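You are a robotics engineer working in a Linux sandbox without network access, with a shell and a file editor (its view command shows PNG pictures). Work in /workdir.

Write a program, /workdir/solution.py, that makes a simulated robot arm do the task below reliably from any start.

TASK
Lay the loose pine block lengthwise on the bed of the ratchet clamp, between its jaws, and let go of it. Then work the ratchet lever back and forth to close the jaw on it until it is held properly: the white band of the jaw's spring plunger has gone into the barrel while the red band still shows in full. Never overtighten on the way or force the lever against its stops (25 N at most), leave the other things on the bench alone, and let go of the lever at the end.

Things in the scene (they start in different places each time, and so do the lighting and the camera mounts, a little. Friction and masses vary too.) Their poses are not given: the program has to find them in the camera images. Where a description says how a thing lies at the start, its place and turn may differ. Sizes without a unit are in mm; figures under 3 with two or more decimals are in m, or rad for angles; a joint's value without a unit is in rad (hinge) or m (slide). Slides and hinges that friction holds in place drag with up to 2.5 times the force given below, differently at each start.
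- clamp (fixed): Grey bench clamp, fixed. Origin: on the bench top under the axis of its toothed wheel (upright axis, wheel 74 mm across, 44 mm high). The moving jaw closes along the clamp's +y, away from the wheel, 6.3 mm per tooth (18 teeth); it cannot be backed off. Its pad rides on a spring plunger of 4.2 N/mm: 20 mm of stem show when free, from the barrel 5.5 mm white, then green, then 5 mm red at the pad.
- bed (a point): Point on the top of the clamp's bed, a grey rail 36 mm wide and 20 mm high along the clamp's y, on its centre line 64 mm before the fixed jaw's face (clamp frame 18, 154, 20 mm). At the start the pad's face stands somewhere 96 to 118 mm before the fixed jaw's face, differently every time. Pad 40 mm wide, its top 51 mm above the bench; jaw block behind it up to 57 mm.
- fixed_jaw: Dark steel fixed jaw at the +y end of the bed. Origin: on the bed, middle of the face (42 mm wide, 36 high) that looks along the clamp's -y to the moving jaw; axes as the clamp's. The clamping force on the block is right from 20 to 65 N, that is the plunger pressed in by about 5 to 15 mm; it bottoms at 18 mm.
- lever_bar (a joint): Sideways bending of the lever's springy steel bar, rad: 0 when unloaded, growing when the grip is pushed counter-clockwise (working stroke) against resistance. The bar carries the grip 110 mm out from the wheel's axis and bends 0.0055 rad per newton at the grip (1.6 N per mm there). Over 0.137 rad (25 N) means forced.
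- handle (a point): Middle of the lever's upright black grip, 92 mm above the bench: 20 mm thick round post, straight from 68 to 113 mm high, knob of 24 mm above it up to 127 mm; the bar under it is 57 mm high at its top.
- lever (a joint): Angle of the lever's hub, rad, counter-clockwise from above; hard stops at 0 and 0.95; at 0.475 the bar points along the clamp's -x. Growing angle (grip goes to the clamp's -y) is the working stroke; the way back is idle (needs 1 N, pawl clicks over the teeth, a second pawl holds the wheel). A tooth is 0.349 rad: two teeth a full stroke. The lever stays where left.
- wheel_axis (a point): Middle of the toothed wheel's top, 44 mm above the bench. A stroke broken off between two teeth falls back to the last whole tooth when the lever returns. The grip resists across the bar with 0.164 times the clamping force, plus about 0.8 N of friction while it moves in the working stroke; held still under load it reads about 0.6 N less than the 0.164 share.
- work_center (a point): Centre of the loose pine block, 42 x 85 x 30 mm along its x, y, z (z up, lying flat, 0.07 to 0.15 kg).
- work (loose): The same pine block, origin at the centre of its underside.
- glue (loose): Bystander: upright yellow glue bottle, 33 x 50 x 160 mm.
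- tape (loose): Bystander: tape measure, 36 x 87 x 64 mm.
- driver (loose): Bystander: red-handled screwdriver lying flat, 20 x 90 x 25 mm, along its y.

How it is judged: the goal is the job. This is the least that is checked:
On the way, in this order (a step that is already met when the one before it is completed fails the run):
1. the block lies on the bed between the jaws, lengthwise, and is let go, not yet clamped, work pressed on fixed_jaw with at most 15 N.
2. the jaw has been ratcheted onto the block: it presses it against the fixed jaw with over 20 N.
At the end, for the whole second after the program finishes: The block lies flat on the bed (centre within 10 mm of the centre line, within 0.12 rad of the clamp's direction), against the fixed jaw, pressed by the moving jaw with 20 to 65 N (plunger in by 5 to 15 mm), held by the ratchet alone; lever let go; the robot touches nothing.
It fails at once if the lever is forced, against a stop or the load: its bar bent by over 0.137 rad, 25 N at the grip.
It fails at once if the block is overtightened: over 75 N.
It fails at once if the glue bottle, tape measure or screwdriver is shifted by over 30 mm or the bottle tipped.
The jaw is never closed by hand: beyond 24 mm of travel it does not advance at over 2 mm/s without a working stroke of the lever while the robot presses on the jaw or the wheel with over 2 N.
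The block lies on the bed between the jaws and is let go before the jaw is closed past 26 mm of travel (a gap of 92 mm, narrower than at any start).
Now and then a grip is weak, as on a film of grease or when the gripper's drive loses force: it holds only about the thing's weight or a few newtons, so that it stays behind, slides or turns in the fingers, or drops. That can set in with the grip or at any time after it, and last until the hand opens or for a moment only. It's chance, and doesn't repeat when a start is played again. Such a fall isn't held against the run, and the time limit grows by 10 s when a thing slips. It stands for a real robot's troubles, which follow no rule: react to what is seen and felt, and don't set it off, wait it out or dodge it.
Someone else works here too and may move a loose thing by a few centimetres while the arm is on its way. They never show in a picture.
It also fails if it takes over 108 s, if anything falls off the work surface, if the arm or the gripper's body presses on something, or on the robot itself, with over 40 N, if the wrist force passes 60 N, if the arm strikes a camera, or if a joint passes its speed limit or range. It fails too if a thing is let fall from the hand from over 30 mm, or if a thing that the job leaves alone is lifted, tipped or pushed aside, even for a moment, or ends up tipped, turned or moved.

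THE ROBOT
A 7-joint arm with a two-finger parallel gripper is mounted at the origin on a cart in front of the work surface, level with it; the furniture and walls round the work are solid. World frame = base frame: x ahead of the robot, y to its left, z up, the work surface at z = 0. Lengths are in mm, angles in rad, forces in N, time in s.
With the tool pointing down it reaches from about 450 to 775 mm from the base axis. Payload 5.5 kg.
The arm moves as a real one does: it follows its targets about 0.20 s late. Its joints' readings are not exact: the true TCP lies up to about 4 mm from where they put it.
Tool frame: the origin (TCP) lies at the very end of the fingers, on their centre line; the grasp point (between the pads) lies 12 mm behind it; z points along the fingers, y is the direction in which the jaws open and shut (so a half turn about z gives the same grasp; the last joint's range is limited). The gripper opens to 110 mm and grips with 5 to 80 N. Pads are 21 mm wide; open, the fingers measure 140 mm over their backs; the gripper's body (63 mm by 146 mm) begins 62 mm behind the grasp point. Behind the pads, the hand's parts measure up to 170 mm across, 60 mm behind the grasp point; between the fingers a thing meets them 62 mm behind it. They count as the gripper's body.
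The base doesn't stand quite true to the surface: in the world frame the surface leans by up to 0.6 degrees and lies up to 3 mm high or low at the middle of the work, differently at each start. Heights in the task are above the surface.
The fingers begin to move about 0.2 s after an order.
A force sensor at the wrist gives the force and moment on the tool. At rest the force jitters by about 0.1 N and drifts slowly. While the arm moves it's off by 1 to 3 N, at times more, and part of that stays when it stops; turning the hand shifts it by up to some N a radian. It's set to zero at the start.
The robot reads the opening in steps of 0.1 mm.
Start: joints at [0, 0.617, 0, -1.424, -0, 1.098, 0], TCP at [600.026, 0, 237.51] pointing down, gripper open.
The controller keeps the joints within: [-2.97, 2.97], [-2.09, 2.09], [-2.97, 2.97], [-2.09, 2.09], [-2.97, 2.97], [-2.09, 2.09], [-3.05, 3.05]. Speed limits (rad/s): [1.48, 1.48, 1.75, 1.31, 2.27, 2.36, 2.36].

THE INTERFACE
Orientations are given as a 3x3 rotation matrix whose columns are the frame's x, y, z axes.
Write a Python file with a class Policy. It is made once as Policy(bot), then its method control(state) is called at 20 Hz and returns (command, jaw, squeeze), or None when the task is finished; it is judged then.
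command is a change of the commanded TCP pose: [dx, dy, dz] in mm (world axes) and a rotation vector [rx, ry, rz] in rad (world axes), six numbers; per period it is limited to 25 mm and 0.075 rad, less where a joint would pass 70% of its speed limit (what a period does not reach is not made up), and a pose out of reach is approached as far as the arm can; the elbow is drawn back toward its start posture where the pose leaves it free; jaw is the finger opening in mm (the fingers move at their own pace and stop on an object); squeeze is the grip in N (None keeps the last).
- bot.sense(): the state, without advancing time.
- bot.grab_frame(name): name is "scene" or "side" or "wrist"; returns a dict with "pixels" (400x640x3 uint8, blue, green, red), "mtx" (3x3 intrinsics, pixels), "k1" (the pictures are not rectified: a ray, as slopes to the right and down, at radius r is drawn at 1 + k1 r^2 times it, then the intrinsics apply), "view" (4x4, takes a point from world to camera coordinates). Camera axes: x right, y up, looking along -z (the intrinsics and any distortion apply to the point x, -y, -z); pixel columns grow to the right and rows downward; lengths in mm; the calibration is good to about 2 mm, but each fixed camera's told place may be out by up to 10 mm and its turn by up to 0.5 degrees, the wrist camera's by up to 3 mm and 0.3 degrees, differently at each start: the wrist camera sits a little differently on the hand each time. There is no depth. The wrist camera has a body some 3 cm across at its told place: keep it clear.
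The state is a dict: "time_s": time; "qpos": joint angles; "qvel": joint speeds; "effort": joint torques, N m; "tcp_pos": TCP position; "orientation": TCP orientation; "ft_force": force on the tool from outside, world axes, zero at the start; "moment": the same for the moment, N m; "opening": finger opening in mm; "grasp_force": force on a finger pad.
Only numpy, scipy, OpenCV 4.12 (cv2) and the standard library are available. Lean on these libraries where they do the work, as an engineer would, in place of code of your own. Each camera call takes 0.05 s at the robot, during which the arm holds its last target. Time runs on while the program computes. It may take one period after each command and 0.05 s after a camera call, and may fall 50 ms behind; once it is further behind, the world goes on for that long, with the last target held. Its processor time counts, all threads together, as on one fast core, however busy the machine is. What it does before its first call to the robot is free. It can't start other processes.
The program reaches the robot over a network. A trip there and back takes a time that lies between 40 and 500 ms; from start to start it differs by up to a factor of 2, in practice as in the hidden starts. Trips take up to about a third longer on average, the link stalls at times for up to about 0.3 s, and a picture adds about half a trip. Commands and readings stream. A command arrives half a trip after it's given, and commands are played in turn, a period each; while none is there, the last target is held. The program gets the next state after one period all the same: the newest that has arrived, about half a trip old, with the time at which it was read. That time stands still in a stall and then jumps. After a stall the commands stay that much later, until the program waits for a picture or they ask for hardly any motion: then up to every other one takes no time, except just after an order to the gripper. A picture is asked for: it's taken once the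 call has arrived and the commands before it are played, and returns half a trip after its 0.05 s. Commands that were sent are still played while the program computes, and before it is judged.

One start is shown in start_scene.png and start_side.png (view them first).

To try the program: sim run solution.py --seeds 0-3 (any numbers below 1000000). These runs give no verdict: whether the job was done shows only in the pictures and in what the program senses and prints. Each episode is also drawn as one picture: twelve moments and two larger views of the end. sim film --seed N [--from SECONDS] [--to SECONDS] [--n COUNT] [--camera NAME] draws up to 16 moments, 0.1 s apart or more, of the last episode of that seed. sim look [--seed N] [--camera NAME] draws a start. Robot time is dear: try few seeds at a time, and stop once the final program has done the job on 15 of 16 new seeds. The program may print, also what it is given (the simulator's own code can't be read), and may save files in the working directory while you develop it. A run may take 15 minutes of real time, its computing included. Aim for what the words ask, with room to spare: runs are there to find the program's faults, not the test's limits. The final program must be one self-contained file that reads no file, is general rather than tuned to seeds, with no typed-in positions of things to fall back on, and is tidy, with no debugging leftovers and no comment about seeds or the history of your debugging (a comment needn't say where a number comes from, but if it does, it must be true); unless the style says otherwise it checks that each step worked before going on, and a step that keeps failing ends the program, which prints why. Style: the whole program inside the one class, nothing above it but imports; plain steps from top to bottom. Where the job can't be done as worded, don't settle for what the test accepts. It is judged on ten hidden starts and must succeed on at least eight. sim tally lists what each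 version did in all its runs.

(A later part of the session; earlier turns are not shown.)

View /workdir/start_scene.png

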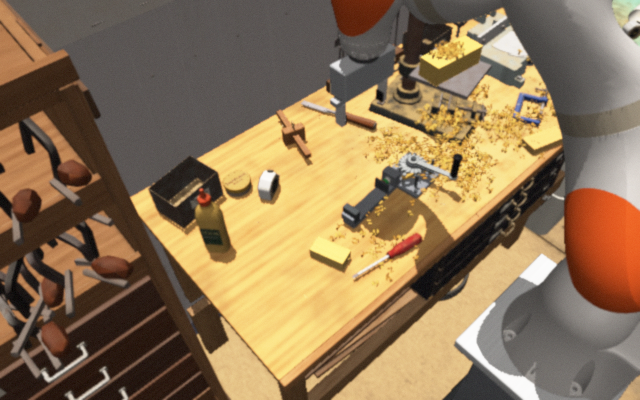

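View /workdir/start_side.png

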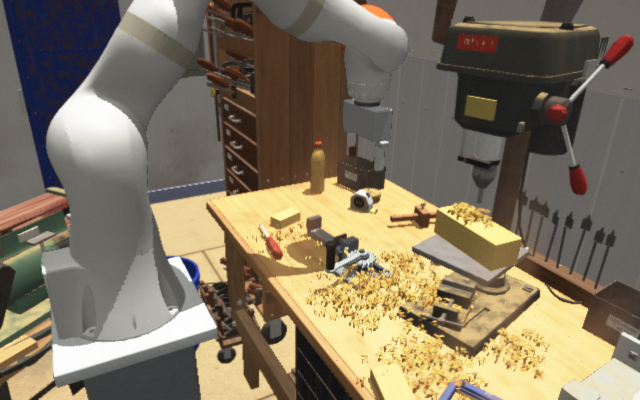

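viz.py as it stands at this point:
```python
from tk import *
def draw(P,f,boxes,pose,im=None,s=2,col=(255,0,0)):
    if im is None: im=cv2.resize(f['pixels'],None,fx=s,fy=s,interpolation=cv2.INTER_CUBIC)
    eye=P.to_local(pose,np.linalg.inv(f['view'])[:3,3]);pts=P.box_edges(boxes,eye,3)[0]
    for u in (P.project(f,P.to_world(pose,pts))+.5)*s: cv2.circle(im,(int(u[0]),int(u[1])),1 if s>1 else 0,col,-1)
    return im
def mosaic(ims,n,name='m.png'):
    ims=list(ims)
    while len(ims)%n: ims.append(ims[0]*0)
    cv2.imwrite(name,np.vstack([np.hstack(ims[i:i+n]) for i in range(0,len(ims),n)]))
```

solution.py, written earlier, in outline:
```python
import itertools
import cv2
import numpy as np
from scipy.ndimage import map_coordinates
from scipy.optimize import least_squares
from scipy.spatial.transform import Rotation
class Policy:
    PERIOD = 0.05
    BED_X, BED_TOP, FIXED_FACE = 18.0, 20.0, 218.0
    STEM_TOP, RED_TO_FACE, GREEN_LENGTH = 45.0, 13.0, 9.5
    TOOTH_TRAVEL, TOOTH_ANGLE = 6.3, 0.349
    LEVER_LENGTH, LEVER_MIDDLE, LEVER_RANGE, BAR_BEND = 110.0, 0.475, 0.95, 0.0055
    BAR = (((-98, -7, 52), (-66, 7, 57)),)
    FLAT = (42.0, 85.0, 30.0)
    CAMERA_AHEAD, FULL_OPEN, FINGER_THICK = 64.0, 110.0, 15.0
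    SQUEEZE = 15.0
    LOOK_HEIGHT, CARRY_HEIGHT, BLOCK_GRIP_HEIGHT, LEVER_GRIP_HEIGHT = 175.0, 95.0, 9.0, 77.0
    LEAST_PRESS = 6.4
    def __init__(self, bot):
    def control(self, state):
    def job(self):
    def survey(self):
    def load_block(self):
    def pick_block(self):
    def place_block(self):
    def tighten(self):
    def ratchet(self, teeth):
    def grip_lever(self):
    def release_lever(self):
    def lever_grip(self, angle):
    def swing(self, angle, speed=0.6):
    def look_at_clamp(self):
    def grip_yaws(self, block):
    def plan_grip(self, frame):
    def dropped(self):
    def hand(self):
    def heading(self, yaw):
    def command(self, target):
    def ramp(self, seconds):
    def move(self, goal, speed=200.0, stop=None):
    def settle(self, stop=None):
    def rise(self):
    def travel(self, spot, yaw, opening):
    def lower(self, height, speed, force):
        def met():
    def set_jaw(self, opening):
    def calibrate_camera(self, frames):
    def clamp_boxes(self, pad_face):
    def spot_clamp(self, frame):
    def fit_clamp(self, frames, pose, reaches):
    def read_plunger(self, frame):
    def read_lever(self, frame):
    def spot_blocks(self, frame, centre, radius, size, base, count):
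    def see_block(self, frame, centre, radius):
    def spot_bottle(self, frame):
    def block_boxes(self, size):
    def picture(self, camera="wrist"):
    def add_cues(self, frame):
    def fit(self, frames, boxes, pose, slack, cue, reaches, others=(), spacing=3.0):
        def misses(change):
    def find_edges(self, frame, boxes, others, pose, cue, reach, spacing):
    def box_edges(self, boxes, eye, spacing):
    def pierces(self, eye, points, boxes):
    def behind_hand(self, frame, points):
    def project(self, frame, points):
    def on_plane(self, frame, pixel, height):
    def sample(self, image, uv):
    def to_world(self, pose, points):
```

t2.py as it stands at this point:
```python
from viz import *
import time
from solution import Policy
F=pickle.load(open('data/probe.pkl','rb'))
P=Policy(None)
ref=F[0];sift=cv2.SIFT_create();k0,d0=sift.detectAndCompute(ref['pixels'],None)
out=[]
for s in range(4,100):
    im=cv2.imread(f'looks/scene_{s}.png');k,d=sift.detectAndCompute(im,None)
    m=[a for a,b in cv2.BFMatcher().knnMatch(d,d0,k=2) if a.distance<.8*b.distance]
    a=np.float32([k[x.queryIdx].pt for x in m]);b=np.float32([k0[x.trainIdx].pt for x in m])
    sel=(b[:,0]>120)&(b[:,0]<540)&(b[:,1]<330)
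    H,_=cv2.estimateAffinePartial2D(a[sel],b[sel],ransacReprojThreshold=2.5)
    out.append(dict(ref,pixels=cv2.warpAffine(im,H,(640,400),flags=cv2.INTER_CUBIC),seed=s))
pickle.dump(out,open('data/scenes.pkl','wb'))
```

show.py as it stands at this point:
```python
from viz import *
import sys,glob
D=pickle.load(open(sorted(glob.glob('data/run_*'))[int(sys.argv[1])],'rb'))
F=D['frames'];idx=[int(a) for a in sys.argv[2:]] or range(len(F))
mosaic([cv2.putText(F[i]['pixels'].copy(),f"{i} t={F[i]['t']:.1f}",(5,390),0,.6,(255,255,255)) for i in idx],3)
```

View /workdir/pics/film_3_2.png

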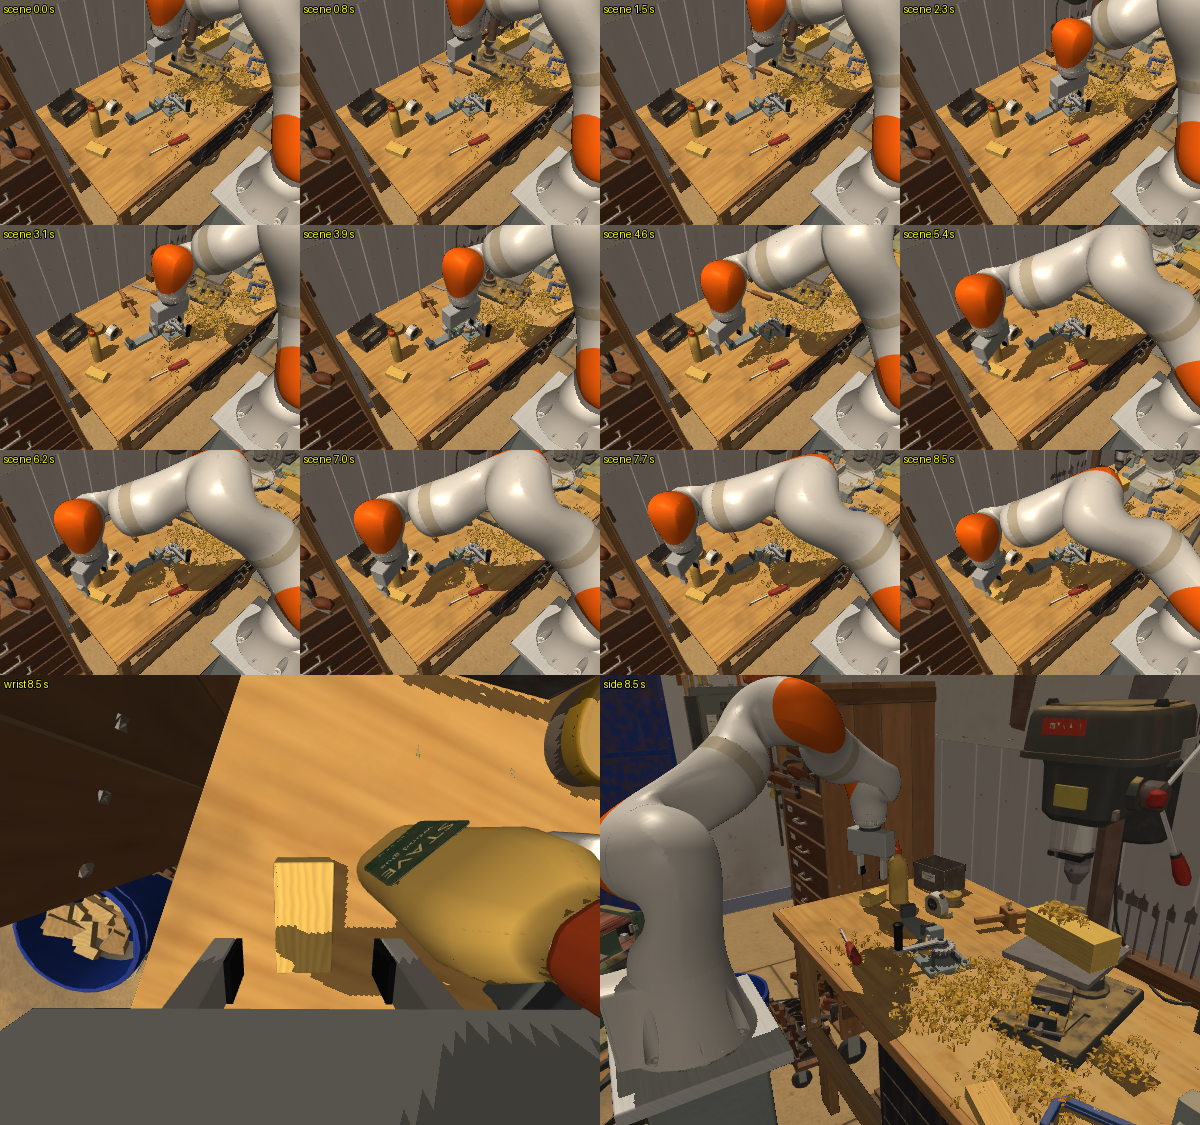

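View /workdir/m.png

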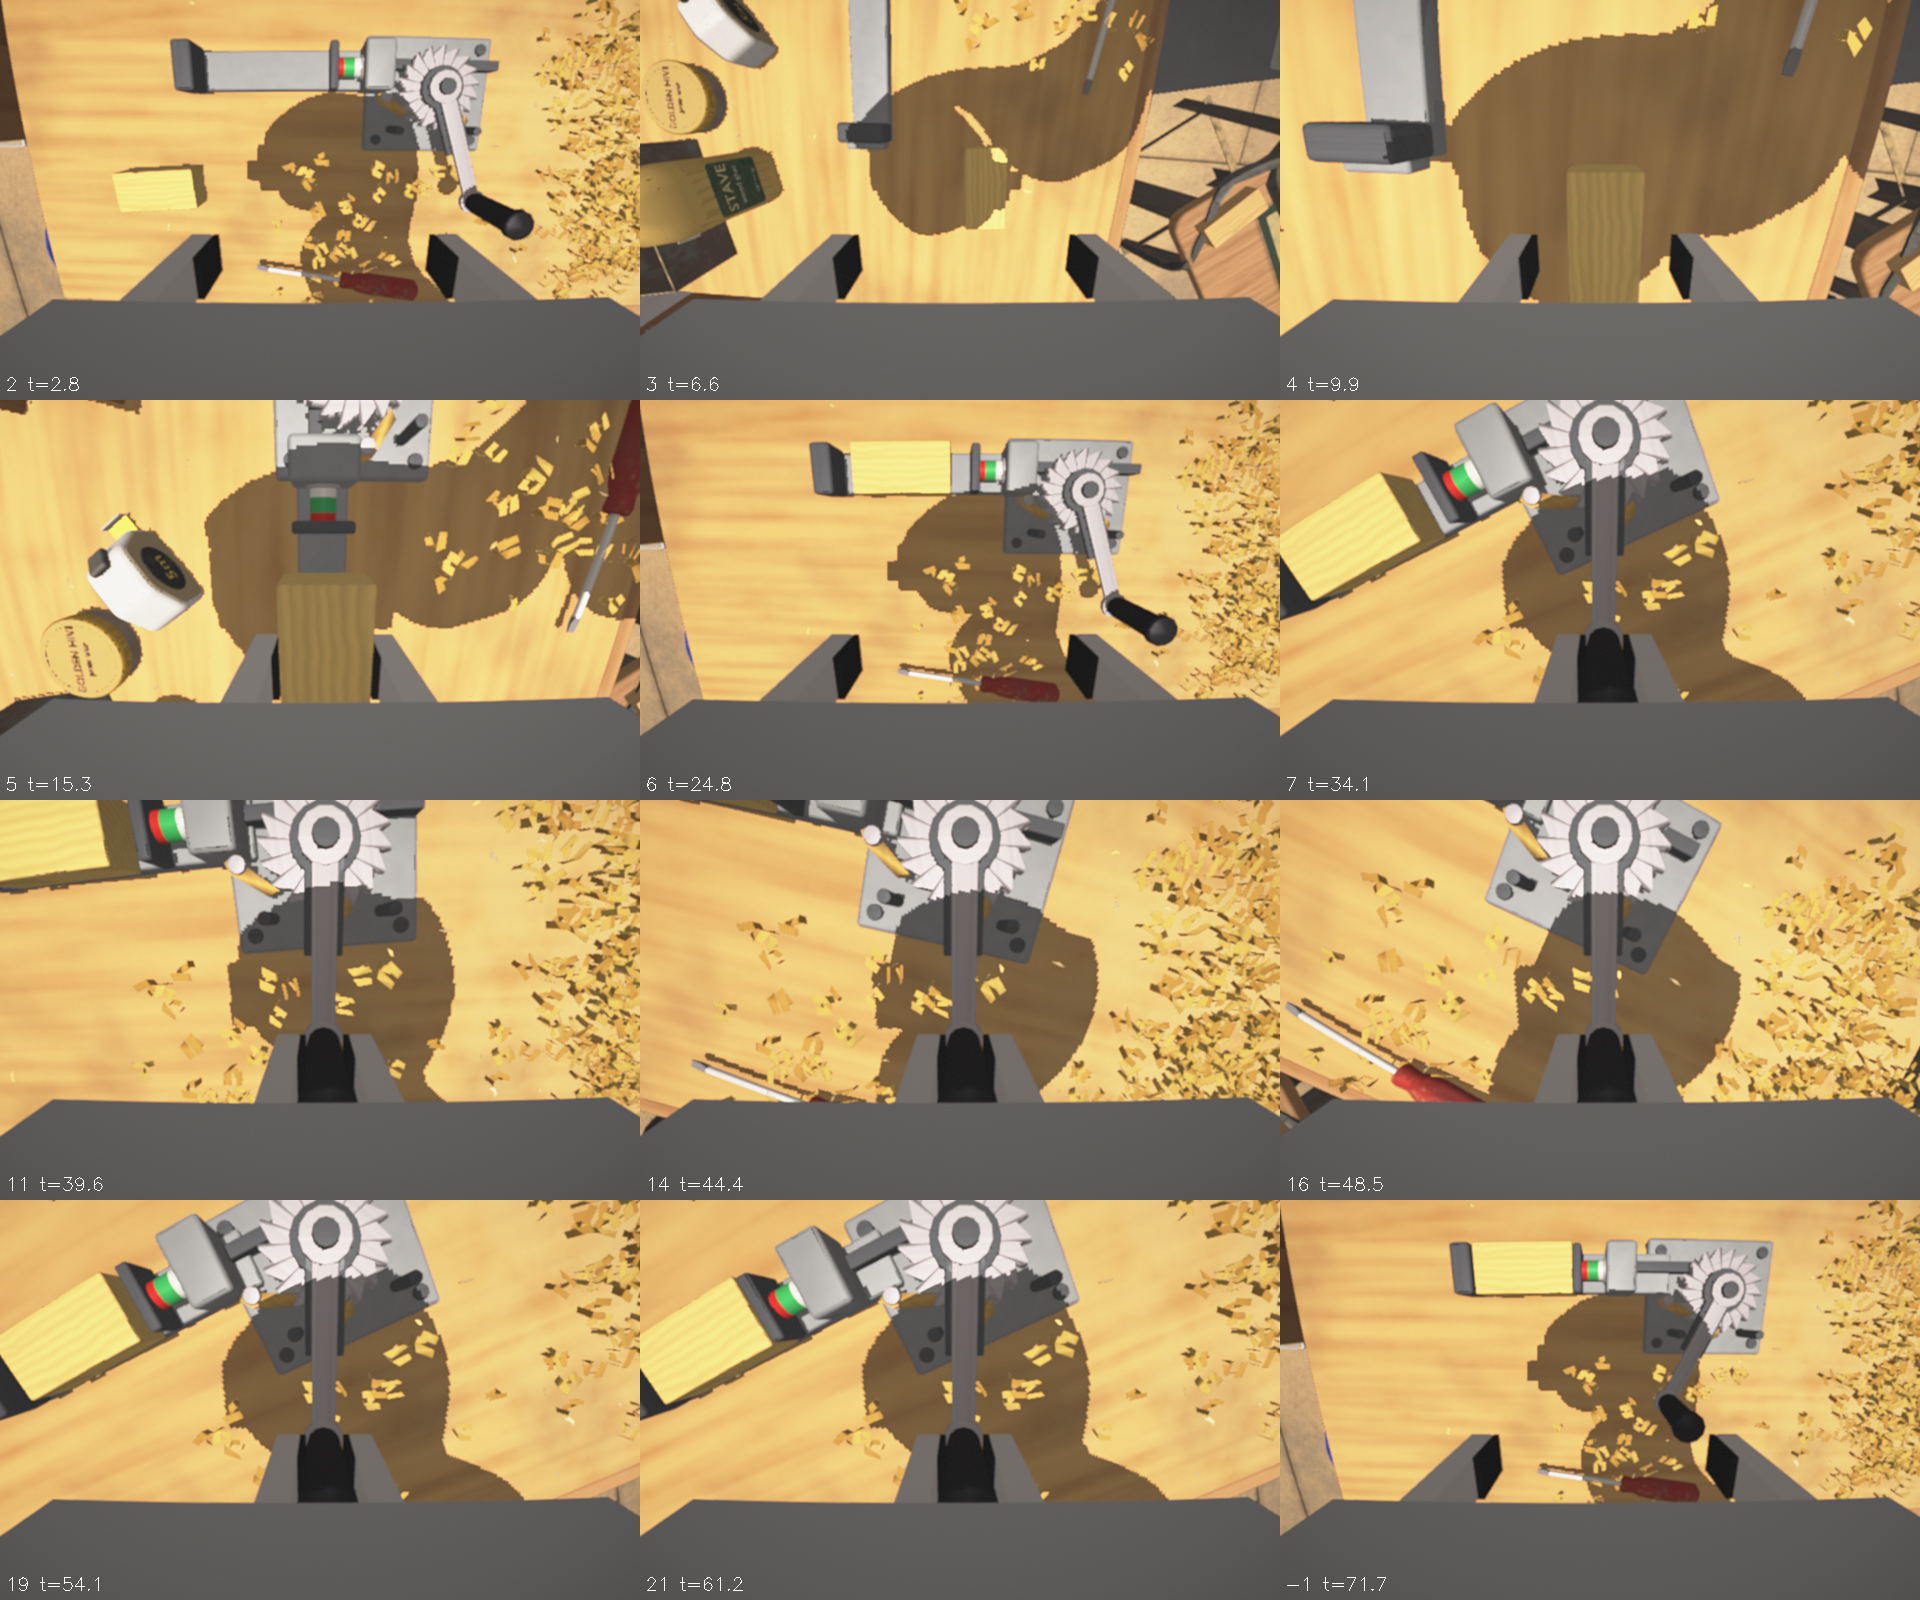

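```bash
cd /workdir; cat > t4.py <<'E'
from viz import *
from solution import Policy
import glob
F=pickle.load(open('data/probe.pkl','rb'));ref=F[2]
T=np.eye(4);T[:3]=np.c_[ref['st']['orientation'],ref['st']['tcp_pos']]
R=[]
for s in range(4,100):
    P=Policy(None)
    f=P.add_cues(dict(ref,pixels=cv2.imread(f'looks/wrist_{s}.png'),view=ref['view'].copy(),tool=T,opening=110))
    try:
        P.calibrate_camera([f]);c0=P.spot_clamp(f);P.clamp=P.fit_clamp([f],c0,(14,8,4,2))
        a=np.linspace(-2,2.189,240,endpoint=False);z=0
        for r in (29,31,33):
            v=np.log(P.sample(f['colour'][...,1],P.project(f,P.to_world(P.clamp,np.c_[r*np.cos(a),r*np.sin(a),a*0+44]))));z+=(v*np.exp(18j*a)).mean()
        try: pl=np.round(P.read_plunger(f),1)
        except Exception: pl=None
        try: lv=round(P.read_lever(f),2)
        except Exception: lv=None
        print(s,P.lens_shift.round(1),P.clamp[:4],(c0-P.clamp)[[0,1,3]].round(2),pl,lv,'phase',round(np.angle(z)/18,3),round(abs(z),3));R.append(np.r_[P.lens_shift,P.clamp[:4]])
    except Exception as e: print(s,'ERR',e)
R=np.array(R);print(np.median(R,0),R.std(0),R.min(0),R.max(0))
E
python3 t4.py
cat > plot.py <<'E'
import numpy as np,cv2
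def plot(x,ys,name='m.png',W=1700,H=330):
    ims=[]
    for lab,series in ys:
        im=np.full((H,W,3),255,np.uint8);lo=min(s.min() for s in series);hi=max(s.max() for s in series)+1e-6
        X=lambda v:(50+(v-x.min())/(np.ptp(x))*(W-60));Y=lambda v:H-20-(v-lo)/(hi-lo)*(H-30)
        for v in np.linspace(lo,hi,7): cv2.line(im,(50,int(Y(v))),(W,int(Y(v))),(220,)*3);cv2.putText(im,f'{v:.2f}',(0,int(Y(v))),0,.4,(0,0,0))
        for v in np.arange(np.ceil(x.min()),x.max(),1): cv2.line(im,(int(X(v)),0),(int(X(v)),H-15),(220,)*3);cv2.putText(im,f'{v:.0f}',(int(X(v)),H-3),0,.35,(0,0,0))
        for s,c in zip(series,[(255,0,0),(0,0,255),(0,150,0)]): cv2.polylines(im,[np.c_[X(x),Y(s)].astype(np.int32)],False,c)
        cv2.putText(im,lab,(60,15),0,.5,(0,0,0));ims.append(im)
    cv2.imwrite(name,np.vstack(ims))
if __name__=='__main__':
    import sys,glob,pickle
    D=pickle.load(open(sorted(glob.glob('data/run_*'))[int(sys.argv[1])],'rb'));T=D['trace'];T=T[(T[:,0]>float(sys.argv[2]))&(T[:,0]<float(sys.argv[3]))]
    c,s=np.cos(T[:,4]),np.sin(T[:,4])
    plot(T[:,0],[('lever actual/cmd',[T[:,4]-D['clamp'][3]+.475,T[:,8]-D['clamp'][3]+.475]),('tang rad z',[-s*T[:,9]+c*T[:,10],c*T[:,9]+s*T[:,10],T[:,11]]),('opening, grasp',[T[:,12],T[:,13],T[:,14]]),('z',[T[:,3],T[:,7]])])
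E
python3 plot.py -1 44 70
```

View /workdir/m.png

```text
4 [ 0.8 -1.7 -2.7] [539.94   66.853   1.853  -0.114] [7.37 3.29 0.03] [115.6   8.8] 0.8 phase -0.116 0.139
5 [ 0.5 -0.6 -0.3] [575.278 -78.821  -4.412  -0.058] [ 8.3  -0.59  0.06] [111.6   8.9] 0.31 phase 0.014 0.183
6 [ 1.6 -4.   3.2] [556.266  39.993  -0.257  -0.027] [10.15  0.42  0.07] [113.4   8.8] 0.19 phase 0.125 0.135
7 [-0.2 -3.8  1.9] [614.334  60.309  -0.943  -0.073] [ 5.45 -8.92  0.05] [104.3   8.8] 0.23 phase -0.026 0.21
8 [-0.7 -4.6  2.7] [626.461 -34.848  -4.965   0.088] [5.58 7.38 0.05] [119.8   8.9] 0.21 phase 0.112 0.218
9 [ 1.7 -2.8 -0.7] [620.808 -64.176  -1.169   0.091] [ 6.22 -5.37  0.05] [106.2   9.2] 0.69 phase 0.05 0.214
10 [-1.5 -4.8 -0. ] [ 542.552 -148.272    0.813   -0.099] [ 7.84 -9.76  0.06] [102.4   8.4] None phase -0.07 0.106
11 [ 1.1 -5.2  0.5] [ 540.624 -121.496    0.329   -0.138] [ 1.13 10.38 -0.04] [119.8   8.6] 0.25 phase -0.103 0.121
12 [ 0.2 -3.2  3.9] [630.356 -63.763  -1.264  -0.093] [-3.76  4.59 -0.05] [114.6   8.9] 0.81 phase 0.17 0.207
13 [ 1.9 -3.1 -0. ] [ 606.906 -110.748   -2.685   -0.064] [ 6.73 -6.45  0.06] [105.4   9.1] 0.69 phase -0.004 0.177
14 [ 1.1 -4.  -1.4] [670.489   5.112   1.049   0.112] [-5.36 -0.6  -0.05] [110.   9.] 0.76 phase -0.091 0.101
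15 [-2.3 -2.7  0.5] [ 626.096 -107.608   -4.108   -0.134] [-3.95 -1.9  -0.05] [107.1   8.9] 0.79 phase 0.111 0.203
16 [-0.  -4.7 -0.3] [608.298 -75.782   3.005  -0.039] [4.83 9.65 0.04] [120.9   8.7] 0.32 phase 0.162 0.204
17 [-0.3 -1.6  1.1] [ 609.276 -133.253    3.808   -0.038] [ 0.43 -9.44 -0.  ] [101.7   8.8] 0.47 phase -0.098 0.182
18 [ 0.7 -5.9  3.7] [606.061 -14.753  -1.528   0.017] [ 5.5  -7.86  0.04] [104.4   8.9] 0.27 phase -0.044 0.166
19 [-1.4 -3.4 -1.9] [615.688  -5.949   0.37   -0.131] [  2.25 -11.48   0.03] [100.6   8.9] 0.18 phase 0.127 0.087
20 [ 0.6 -2.9  0.2] [534.565 -99.184   2.495   0.009] [ 0.01  0.09 -0.03] [110.2   8.1] 0.57 phase -0.078 0.127
21 [ 0.4 -2.8  3.1] [602.634 -55.038  -3.749  -0.116] [ 6.84 -3.48  0.05] [109.5   8.6] 0.6 phase -0.112 0.217
22 [ 1.  -4.2 -0. ] [ 549.032 -162.593   -3.369    0.054] [-0.14  0.82 -0.06] [109.3   8.5] None phase -0.145 0.169
23 [ 0.5 -4.7  4. ] [584.173 -87.948   1.543  -0.11 ] [ -0.34 -10.    -0.01] [100.3   8.7] 0.59 phase 0.075 0.22
24 [-1.7 -0.9  0.9] [ 622.795 -119.584   -0.094    0.01 ] [3.5  1.24 0.03] [112.3   8.9] 0.44 phase 0.125 0.276
25 [-1.3 -4.3  1.3] [612.848 -44.798  -2.223  -0.03 ] [ 7.65 -4.64  0.07] [108.    8.8] 0.21 phase 0.161 0.226
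26 [-0.4 -6.3  2.3] [666.305 -12.593  -5.913   0.064] [-4.17 -6.83 -0.05] [104.9   8.5] 0.79 phase -0.005 0.155
27 [ 2.2 -3.2  1.2] [ 577.62  -106.51    -2.731   -0.042] [ 1.55  3.19 -0.02] [113.6   8.4] 0.78 phase 0.134 0.216
28 [-0.9 -1.9  1.3] [555.094 -84.916  -0.386  -0.133] [ 6.67 -9.71  0.05] [103.    8.5] 0.36 phase -0.105 0.178
29 [ 1.  -5.3  2.1] [ 585.97  -107.901   -5.493   -0.062] [ 0.78  0.39 -0.02] [110.4   9.1] 0.79 phase 0.0 0.138
30 [ 0.6 -4.7 -0.4] [557.144 -93.138  -2.639   0.032] [ 8.5  -8.    0.05] [103.1   8.3] 0.55 phase -0.109 0.136
31 [ 2.5 -2.2  2.7] [582.731 -50.74   -3.394  -0.003] [-2.39  8.89 -0.06] [119.    8.8] 0.49 phase 0.086 0.207
32 [-0.2 -3.9  3.5] [566.483  87.173  -2.028  -0.048] [ 7.97 -0.8   0.05] [113.    8.7] 0.78 phase 0.08 0.202
33 [ 0.3 -1.   2.6] [622.823  51.563  -4.522  -0.072] [ 5.75 -5.87  0.05] [108.8   9. ] 0.15 phase -0.14 0.218
34 [-0.8 -5.4  2.1] [586.332 -80.14   -7.151   0.052] [ 9.22 -9.16  0.05] [102.1   8.8] 0.34 phase 0.171 0.195
35 [ 0.8 -4.7 -0.1] [ 525.874 -128.737  -16.958    0.143] [16.12 -1.93  0.06] [106.4   9. ] 0.37 phase -0.156 0.034
36 [ 1.6 -2.9  0.3] [664.097 -36.498  -1.544  -0.022] [3.83 7.57 0.04] [119.8   8.9] 0.57 phase 0.122 0.222
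37 [-0.4 -4.   0.1] [658.079 -49.961  -3.501   0.066] [-4.38  0.88 -0.05] [111.7   8.8] 0.56 phase 0.006 0.211
38 [ 0.9 -4.3 -1.2] [ 520.272 -149.77     7.348    0.036] [-0.84 -1.63 -0.04] [109.5   8.8] None phase -0.026 0.066
39 [ 1.8 -1.8 -0.9] [541.786 -96.47   -0.814  -0.048] [ 2.9   7.57 -0.01] [118.1   8.7] 0.31 phase 0.047 0.12
40 [-1.4 -3.3 -1.2] [547.344 -79.781   0.254  -0.121] [-0.96 -6.61 -0.04] [103.2   8.4] 0.37 phase -0.111 0.15
41 [ 0.3 -2.6  4.6] [613.598 -46.413  -2.503   0.105] [ 6.93 -5.55  0.05] [105.9   8.5] 0.54 phase 0.01 0.063
42 [-0.6 -3.  -0.9] [669.899   5.003   2.414   0.068] [-1.22  5.33 -0.01] [115.9   8.9] 0.37 phase -0.078 0.198
43 [ 0.2 -1.8  3.4] [ 584.869 -131.605   -1.129    0.104] [7.76 0.3  0.05] [110.9   8.9] None phase -0.062 0.218
44 [-1.5 -3.3  1.1] [ 525.644 -104.376   -4.431    0.082] [ 4.83  9.73 -0.  ] [120.1   8.7] 0.54 phase 0.082 0.144
45 [ 0.1 -4.4  1. ] [629.335  12.872  -0.888   0.098] [  5.97 -10.37   0.04] [101.2   8.8] 0.18 phase 0.132 0.206
46 [ 0.4 -1.  -1.3] [596.389 -26.114   0.186   0.046] [ 1.69 -5.35 -0.01] [105.5   9.1] 0.73 phase 0.005 0.211
47 [-0.  -2.1  0.7] [536.498 -32.054  -5.534  -0.112] [ 1.38  2.73 -0.05] [114.    8.8] 0.13 phase 0.111 0.126
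48 [-1.5 -0.8  2. ] [662.239 -46.725  -5.127   0.065] [  5.53 -11.2    0.05] [100.9   8.8] 0.66 phase 0.101 0.231
49 [ 1.7 -1.7 -0.6] [572.802  63.833   1.577   0.048] [6.15 6.82 0.05] [117.8   8.5] 0.4 phase 0.025 0.052
50 [ 1.6 -3.6  2.5] [609.145  45.121  -4.039   0.144] [-0.02 -3.52 -0.03] [108.9   8.5] 0.37 phase -0.123 0.241
51 [-0.4 -2.2 -0.9] [612.171 -21.556  -2.899  -0.079] [4.83 3.23 0.04] [116.1   8.9] 0.55 phase -0.094 0.231
52 [ 0.1 -4.7 -0.8] [536.757 -75.066  -3.804  -0.144] [ 0.94 -0.11 -0.04] [109.8   8.6] 0.76 phase -0.064 0.163
53 [-0.  -1.6 -2.7] [547.296 101.024   1.125   0.136] [ 9.34 -2.73  0.06] [108.1   8.7] 0.15 phase 0.145 0.047
54 [-1.3 -3.3  0.4] [548.116  -4.376  -4.759   0.033] [ 0.4   2.87 -0.05] [114.4   8.6] 0.72 phase -0.165 0.145
55 [-0.2 -2.5  4.1] [582.782 -42.836  -3.027  -0.072] [ 7.83 -3.19  0.05] [109.6   8.9] 0.49 phase -0.104 0.175
56 [ 1.2 -0.9  0.5] [563.59  -75.772  -1.41    0.071] [ 8.31 -3.8   0.05] [107.3   8.9] 0.52 phase 0.111 0.134
57 [ 0.2 -2.7  4.4] [623.105 -11.623  -3.434  -0.046] [ 6.53 -5.92  0.06] [107.3   8.7] 0.7 phase 0.14 0.172
58 [-0.8 -1.1 -0. ] [562.592  32.823  -3.925  -0.078] [ 9.29 -3.64  0.06] [110.8   8.9] 0.1 phase -0.029 0.163
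59 [-0.2 -2.3  1. ] [632.675  58.875  -1.756  -0.033] [ 4.84 -8.58  0.05] [104.6   8.7] 0.19 phase -0.04 0.301
60 [ 1.9 -1.3  2.3] [561.513  13.331  -3.468   0.153] [-0.03 -5.3  -0.05] [106.2   8.5] 0.47 phase 0.072 0.194
61 [-1.1 -4.  -2.2] [506.    -85.34   -5.625   0.068] [ 3.63 10.   -0.03] [120.7   9. ] 0.84 phase 0.14 0.116
62 [-0.4 -5.5  2.5] [648.862 -21.942  -1.086  -0.061] [-3.26  8.75 -0.04] [119.2   8.8] 0.33 phase 0.048 0.224
63 [-1.3 -3.7  1.2] [610.561  30.758  -1.086   0.009] [ 5.7  -3.95  0.05] [108.5   8.6] 0.75 phase -0.165 0.196
64 [-0.3 -1.9 -2.6] [614.296 -39.43   -3.598  -0.046] [ 7.7  -0.96  0.06] [112.2   9.1] 0.7 phase 0.054 0.159
65 [-1.2 -4.6  3.2] [ 582.237 -129.976   -1.999   -0.073] [-0.15  1.54 -0.03] [111.5   9. ] None phase 0.011 0.191
66 [-2.  -2.5 -2.2] [594.991  38.852  -1.635   0.045] [-0.78 -6.88 -0.03] [104.6   8.6] 0.58 phase 0.0 0.252
67 [ 2.1 -5.   0. ] [539.523 -30.429  -2.883  -0.054] [6.29 2.93 0.01] [115.2   8.9] 0.32 phase -0.133 0.117
68 [ 0.2 -2.6  2.3] [588.716  82.537  -2.039   0.048] [ 7.18 -7.66  0.05] [105.5   8.5] 0.17 phase -0.004 0.228
69 [ 0.7 -0.5 -0.6] [591.56  -39.347  -2.164   0.075] [  6.72 -11.77   0.04] [99.8  9. ] 0.51 phase 0.086 0.152
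70 [-2.3 -3.7  2.3] [588.736 -65.638  -5.973   0.144] [ 9.21 -8.51  0.05] [102.4   8.7] 0.35 phase -0.116 0.206
71 [ 0.2 -4.6  1.7] [594.047 -31.349  -5.757   0.049] [ 5.84 -3.94  0.03] [108.2   8.7] 0.24 phase 0.14 0.198
72 [ 0.8 -2.5  3.9] [549.992 -99.543  -0.818  -0.11 ] [-0.06 11.16 -0.05] [120.5   8.5] 0.19 phase 0.17 0.141
73 [-0.5 -2.4  2.9] [627.96  -11.046  -0.465   0.15 ] [4.13 8.65 0.05] [120.1   8.6] 0.11 phase 0.146 0.254
74 [ 0.5 -1.7  0.8] [627.478  47.748  -2.698   0.057] [ 6.84 -6.78  0.06] [106.4   8.5] 0.35 phase 0.022 0.167
75 [-1.  -4.8 -2.4] [ 482.936 -150.967   -0.974    0.042] [7.99 5.47 0.02] [115.5   8.6] None phase -0.107 0.057
76 [-1.2 -4.   2.8] [637.927 -44.614  -1.17    0.072] [4.83 4.26 0.05] [116.1   8.9] 0.77 phase -0.1 0.172
77 [-0.9 -3.5 -1.2] [575.826   7.684  -2.945  -0.046] [ 1.27 -4.02 -0.02] [107.9   9.1] 0.36 phase 0.131 0.188
78 [ 2.6 -5.3  0.4] [580.717  71.567  -2.115   0.112] [ 7.22 -2.2   0.05] [110.3   8.8] 0.32 phase -0.015 0.176
79 [-0.3 -5.4  0.5] [ 614.679 -145.4      1.691   -0.139] [-0.59  4.17 -0.02] [114.3   8.5] 0.15 phase -0.094 0.169
80 [-2.2 -2.7  3.3] [586.095 -94.07  -14.407   0.039] [ -1.35 -10.87  -0.06] [98.1  8.6] 0.44 phase 0.003 0.02
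81 [ 1.3 -2.   0.4] [ 520.788 -126.738    3.454    0.031] [ 0.89 -1.17 -0.03] [109.    8.7] None phase -0.065 0.062
82 [-0.5 -2.6  0.1] [617.348 -85.537   0.641   0.15 ] [5.69 4.71 0.05] [115.7   9.1] 0.45 phase -0.098 0.217
83 [-0.9 -4.2  3.2] [630.084 -18.302  -1.977  -0.051] [5.54 3.56 0.05] [116.4   8.9] 0.22 phase -0.05 0.251
84 [ 0.1 -4.5  1.1] [648.694  -5.942  -1.989   0.122] [-2.45  5.01 -0.02] [116.6   8.8] 0.73 phase -0.064 0.218
85 [ 0.4 -4.8 -1.1] [545.686 -39.657  -3.515  -0.003] [ 3.34  5.81 -0.02] [116.9   8.5] 0.28 phase -0.043 0.1
86 [-0.5 -4.3  2.8] [ 532.188 -148.532    2.277   -0.052] [ 0.3   5.02 -0.03] [115.3   8.1] None phase -0.146 0.027
87 [-0.9 -4.5 -0.1] [ 610.104 -125.644   -3.125    0.002] [ 7.02 -9.54  0.06] [101.7   8.8] 0.24 phase 0.118 0.166
88 [ 0.4 -2.  -0. ] [676.888 -56.677  -0.674   0.06 ] [-3.67 -3.8  -0.04] [106.4   8.5] 0.77 phase 0.1 0.193
89 [ 0.2 -6.5  2.7] [ 554.526 -105.158   -7.121   -0.141] [ 5.08  5.91 -0.  ] [116.5   8.5] 0.37 phase -0.104 0.18
90 [ 0.7 -2.9 -2. ] [ 550.216 -130.636   -1.829   -0.018] [ 6.67 -3.47  0.04] [107.5   9. ] 0.39 phase 0.091 0.192
91 [ 1.8 -1.6 -0.4] [569.826 125.404  -3.751  -0.053] [ 7.79 -5.89  0.05] [109.5   8.9] None phase -0.126 0.183
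92 [ 0.5 -1.2 -2.1] [ 521.84  -123.378   -4.401   -0.044] [10.49 -0.87  0.06] [110.6   8.8] None phase 0.028 0.154
93 [ 1.6 -0.8 -2.8] [625.529 -59.376   1.032  -0.018] [-5.67 -5.63 -0.06] [103.7   9.1] 0.71 phase -0.057 0.177
94 [-0.1 -3.7  0.9] [545.062  -1.404  -3.651  -0.132] [ 7.32 -0.77  0.03] [113.1   9.2] 0.21 phase 0.1 0.143
95 [-2.  -3.1 -1.4] [595.707  46.926  -0.869  -0.029] [ 4.25 -3.47  0.03] [108.9   8.8] 0.12 phase -0.14 0.199
96 [ 1.5 -4.5  0.5] [623.216 -39.817  -0.911   0.003] [ 6.3  -1.92  0.06] [109.9   8.6] 0.11 phase -0.073 0.199
97 [ 0.3 -2.8  0.6] [596.771  -6.741  -0.457   0.151] [ 7.72 -9.7   0.05] [101.4   9. ] 0.51 phase 0.142 0.236
98 [-0.4 -3.7  2.4] [607.911  -4.177  -1.858  -0.054] [ 5.93 -6.94  0.05] [106.    8.9] 0.31 phase 0.058 0.182
99 [ 1.9 -2.3 -2. ] [642.11   81.556  -1.404   0.146] [ 1.71 -5.44  0.01] [106.8   8.8] 0.62 phase 0.082 0.221
[  0.149  -3.156   0.51  590.148 -44.706  -1.983  -0.003] [ 1.146  1.418  1.877 41.908 67.532  3.214  0.085] [  -2.317   -6.459   -2.788  482.936 -162.593  -16.958   -0.144] [  2.628  -0.453   4.588 676.888 125.404   7.348   0.153]
```

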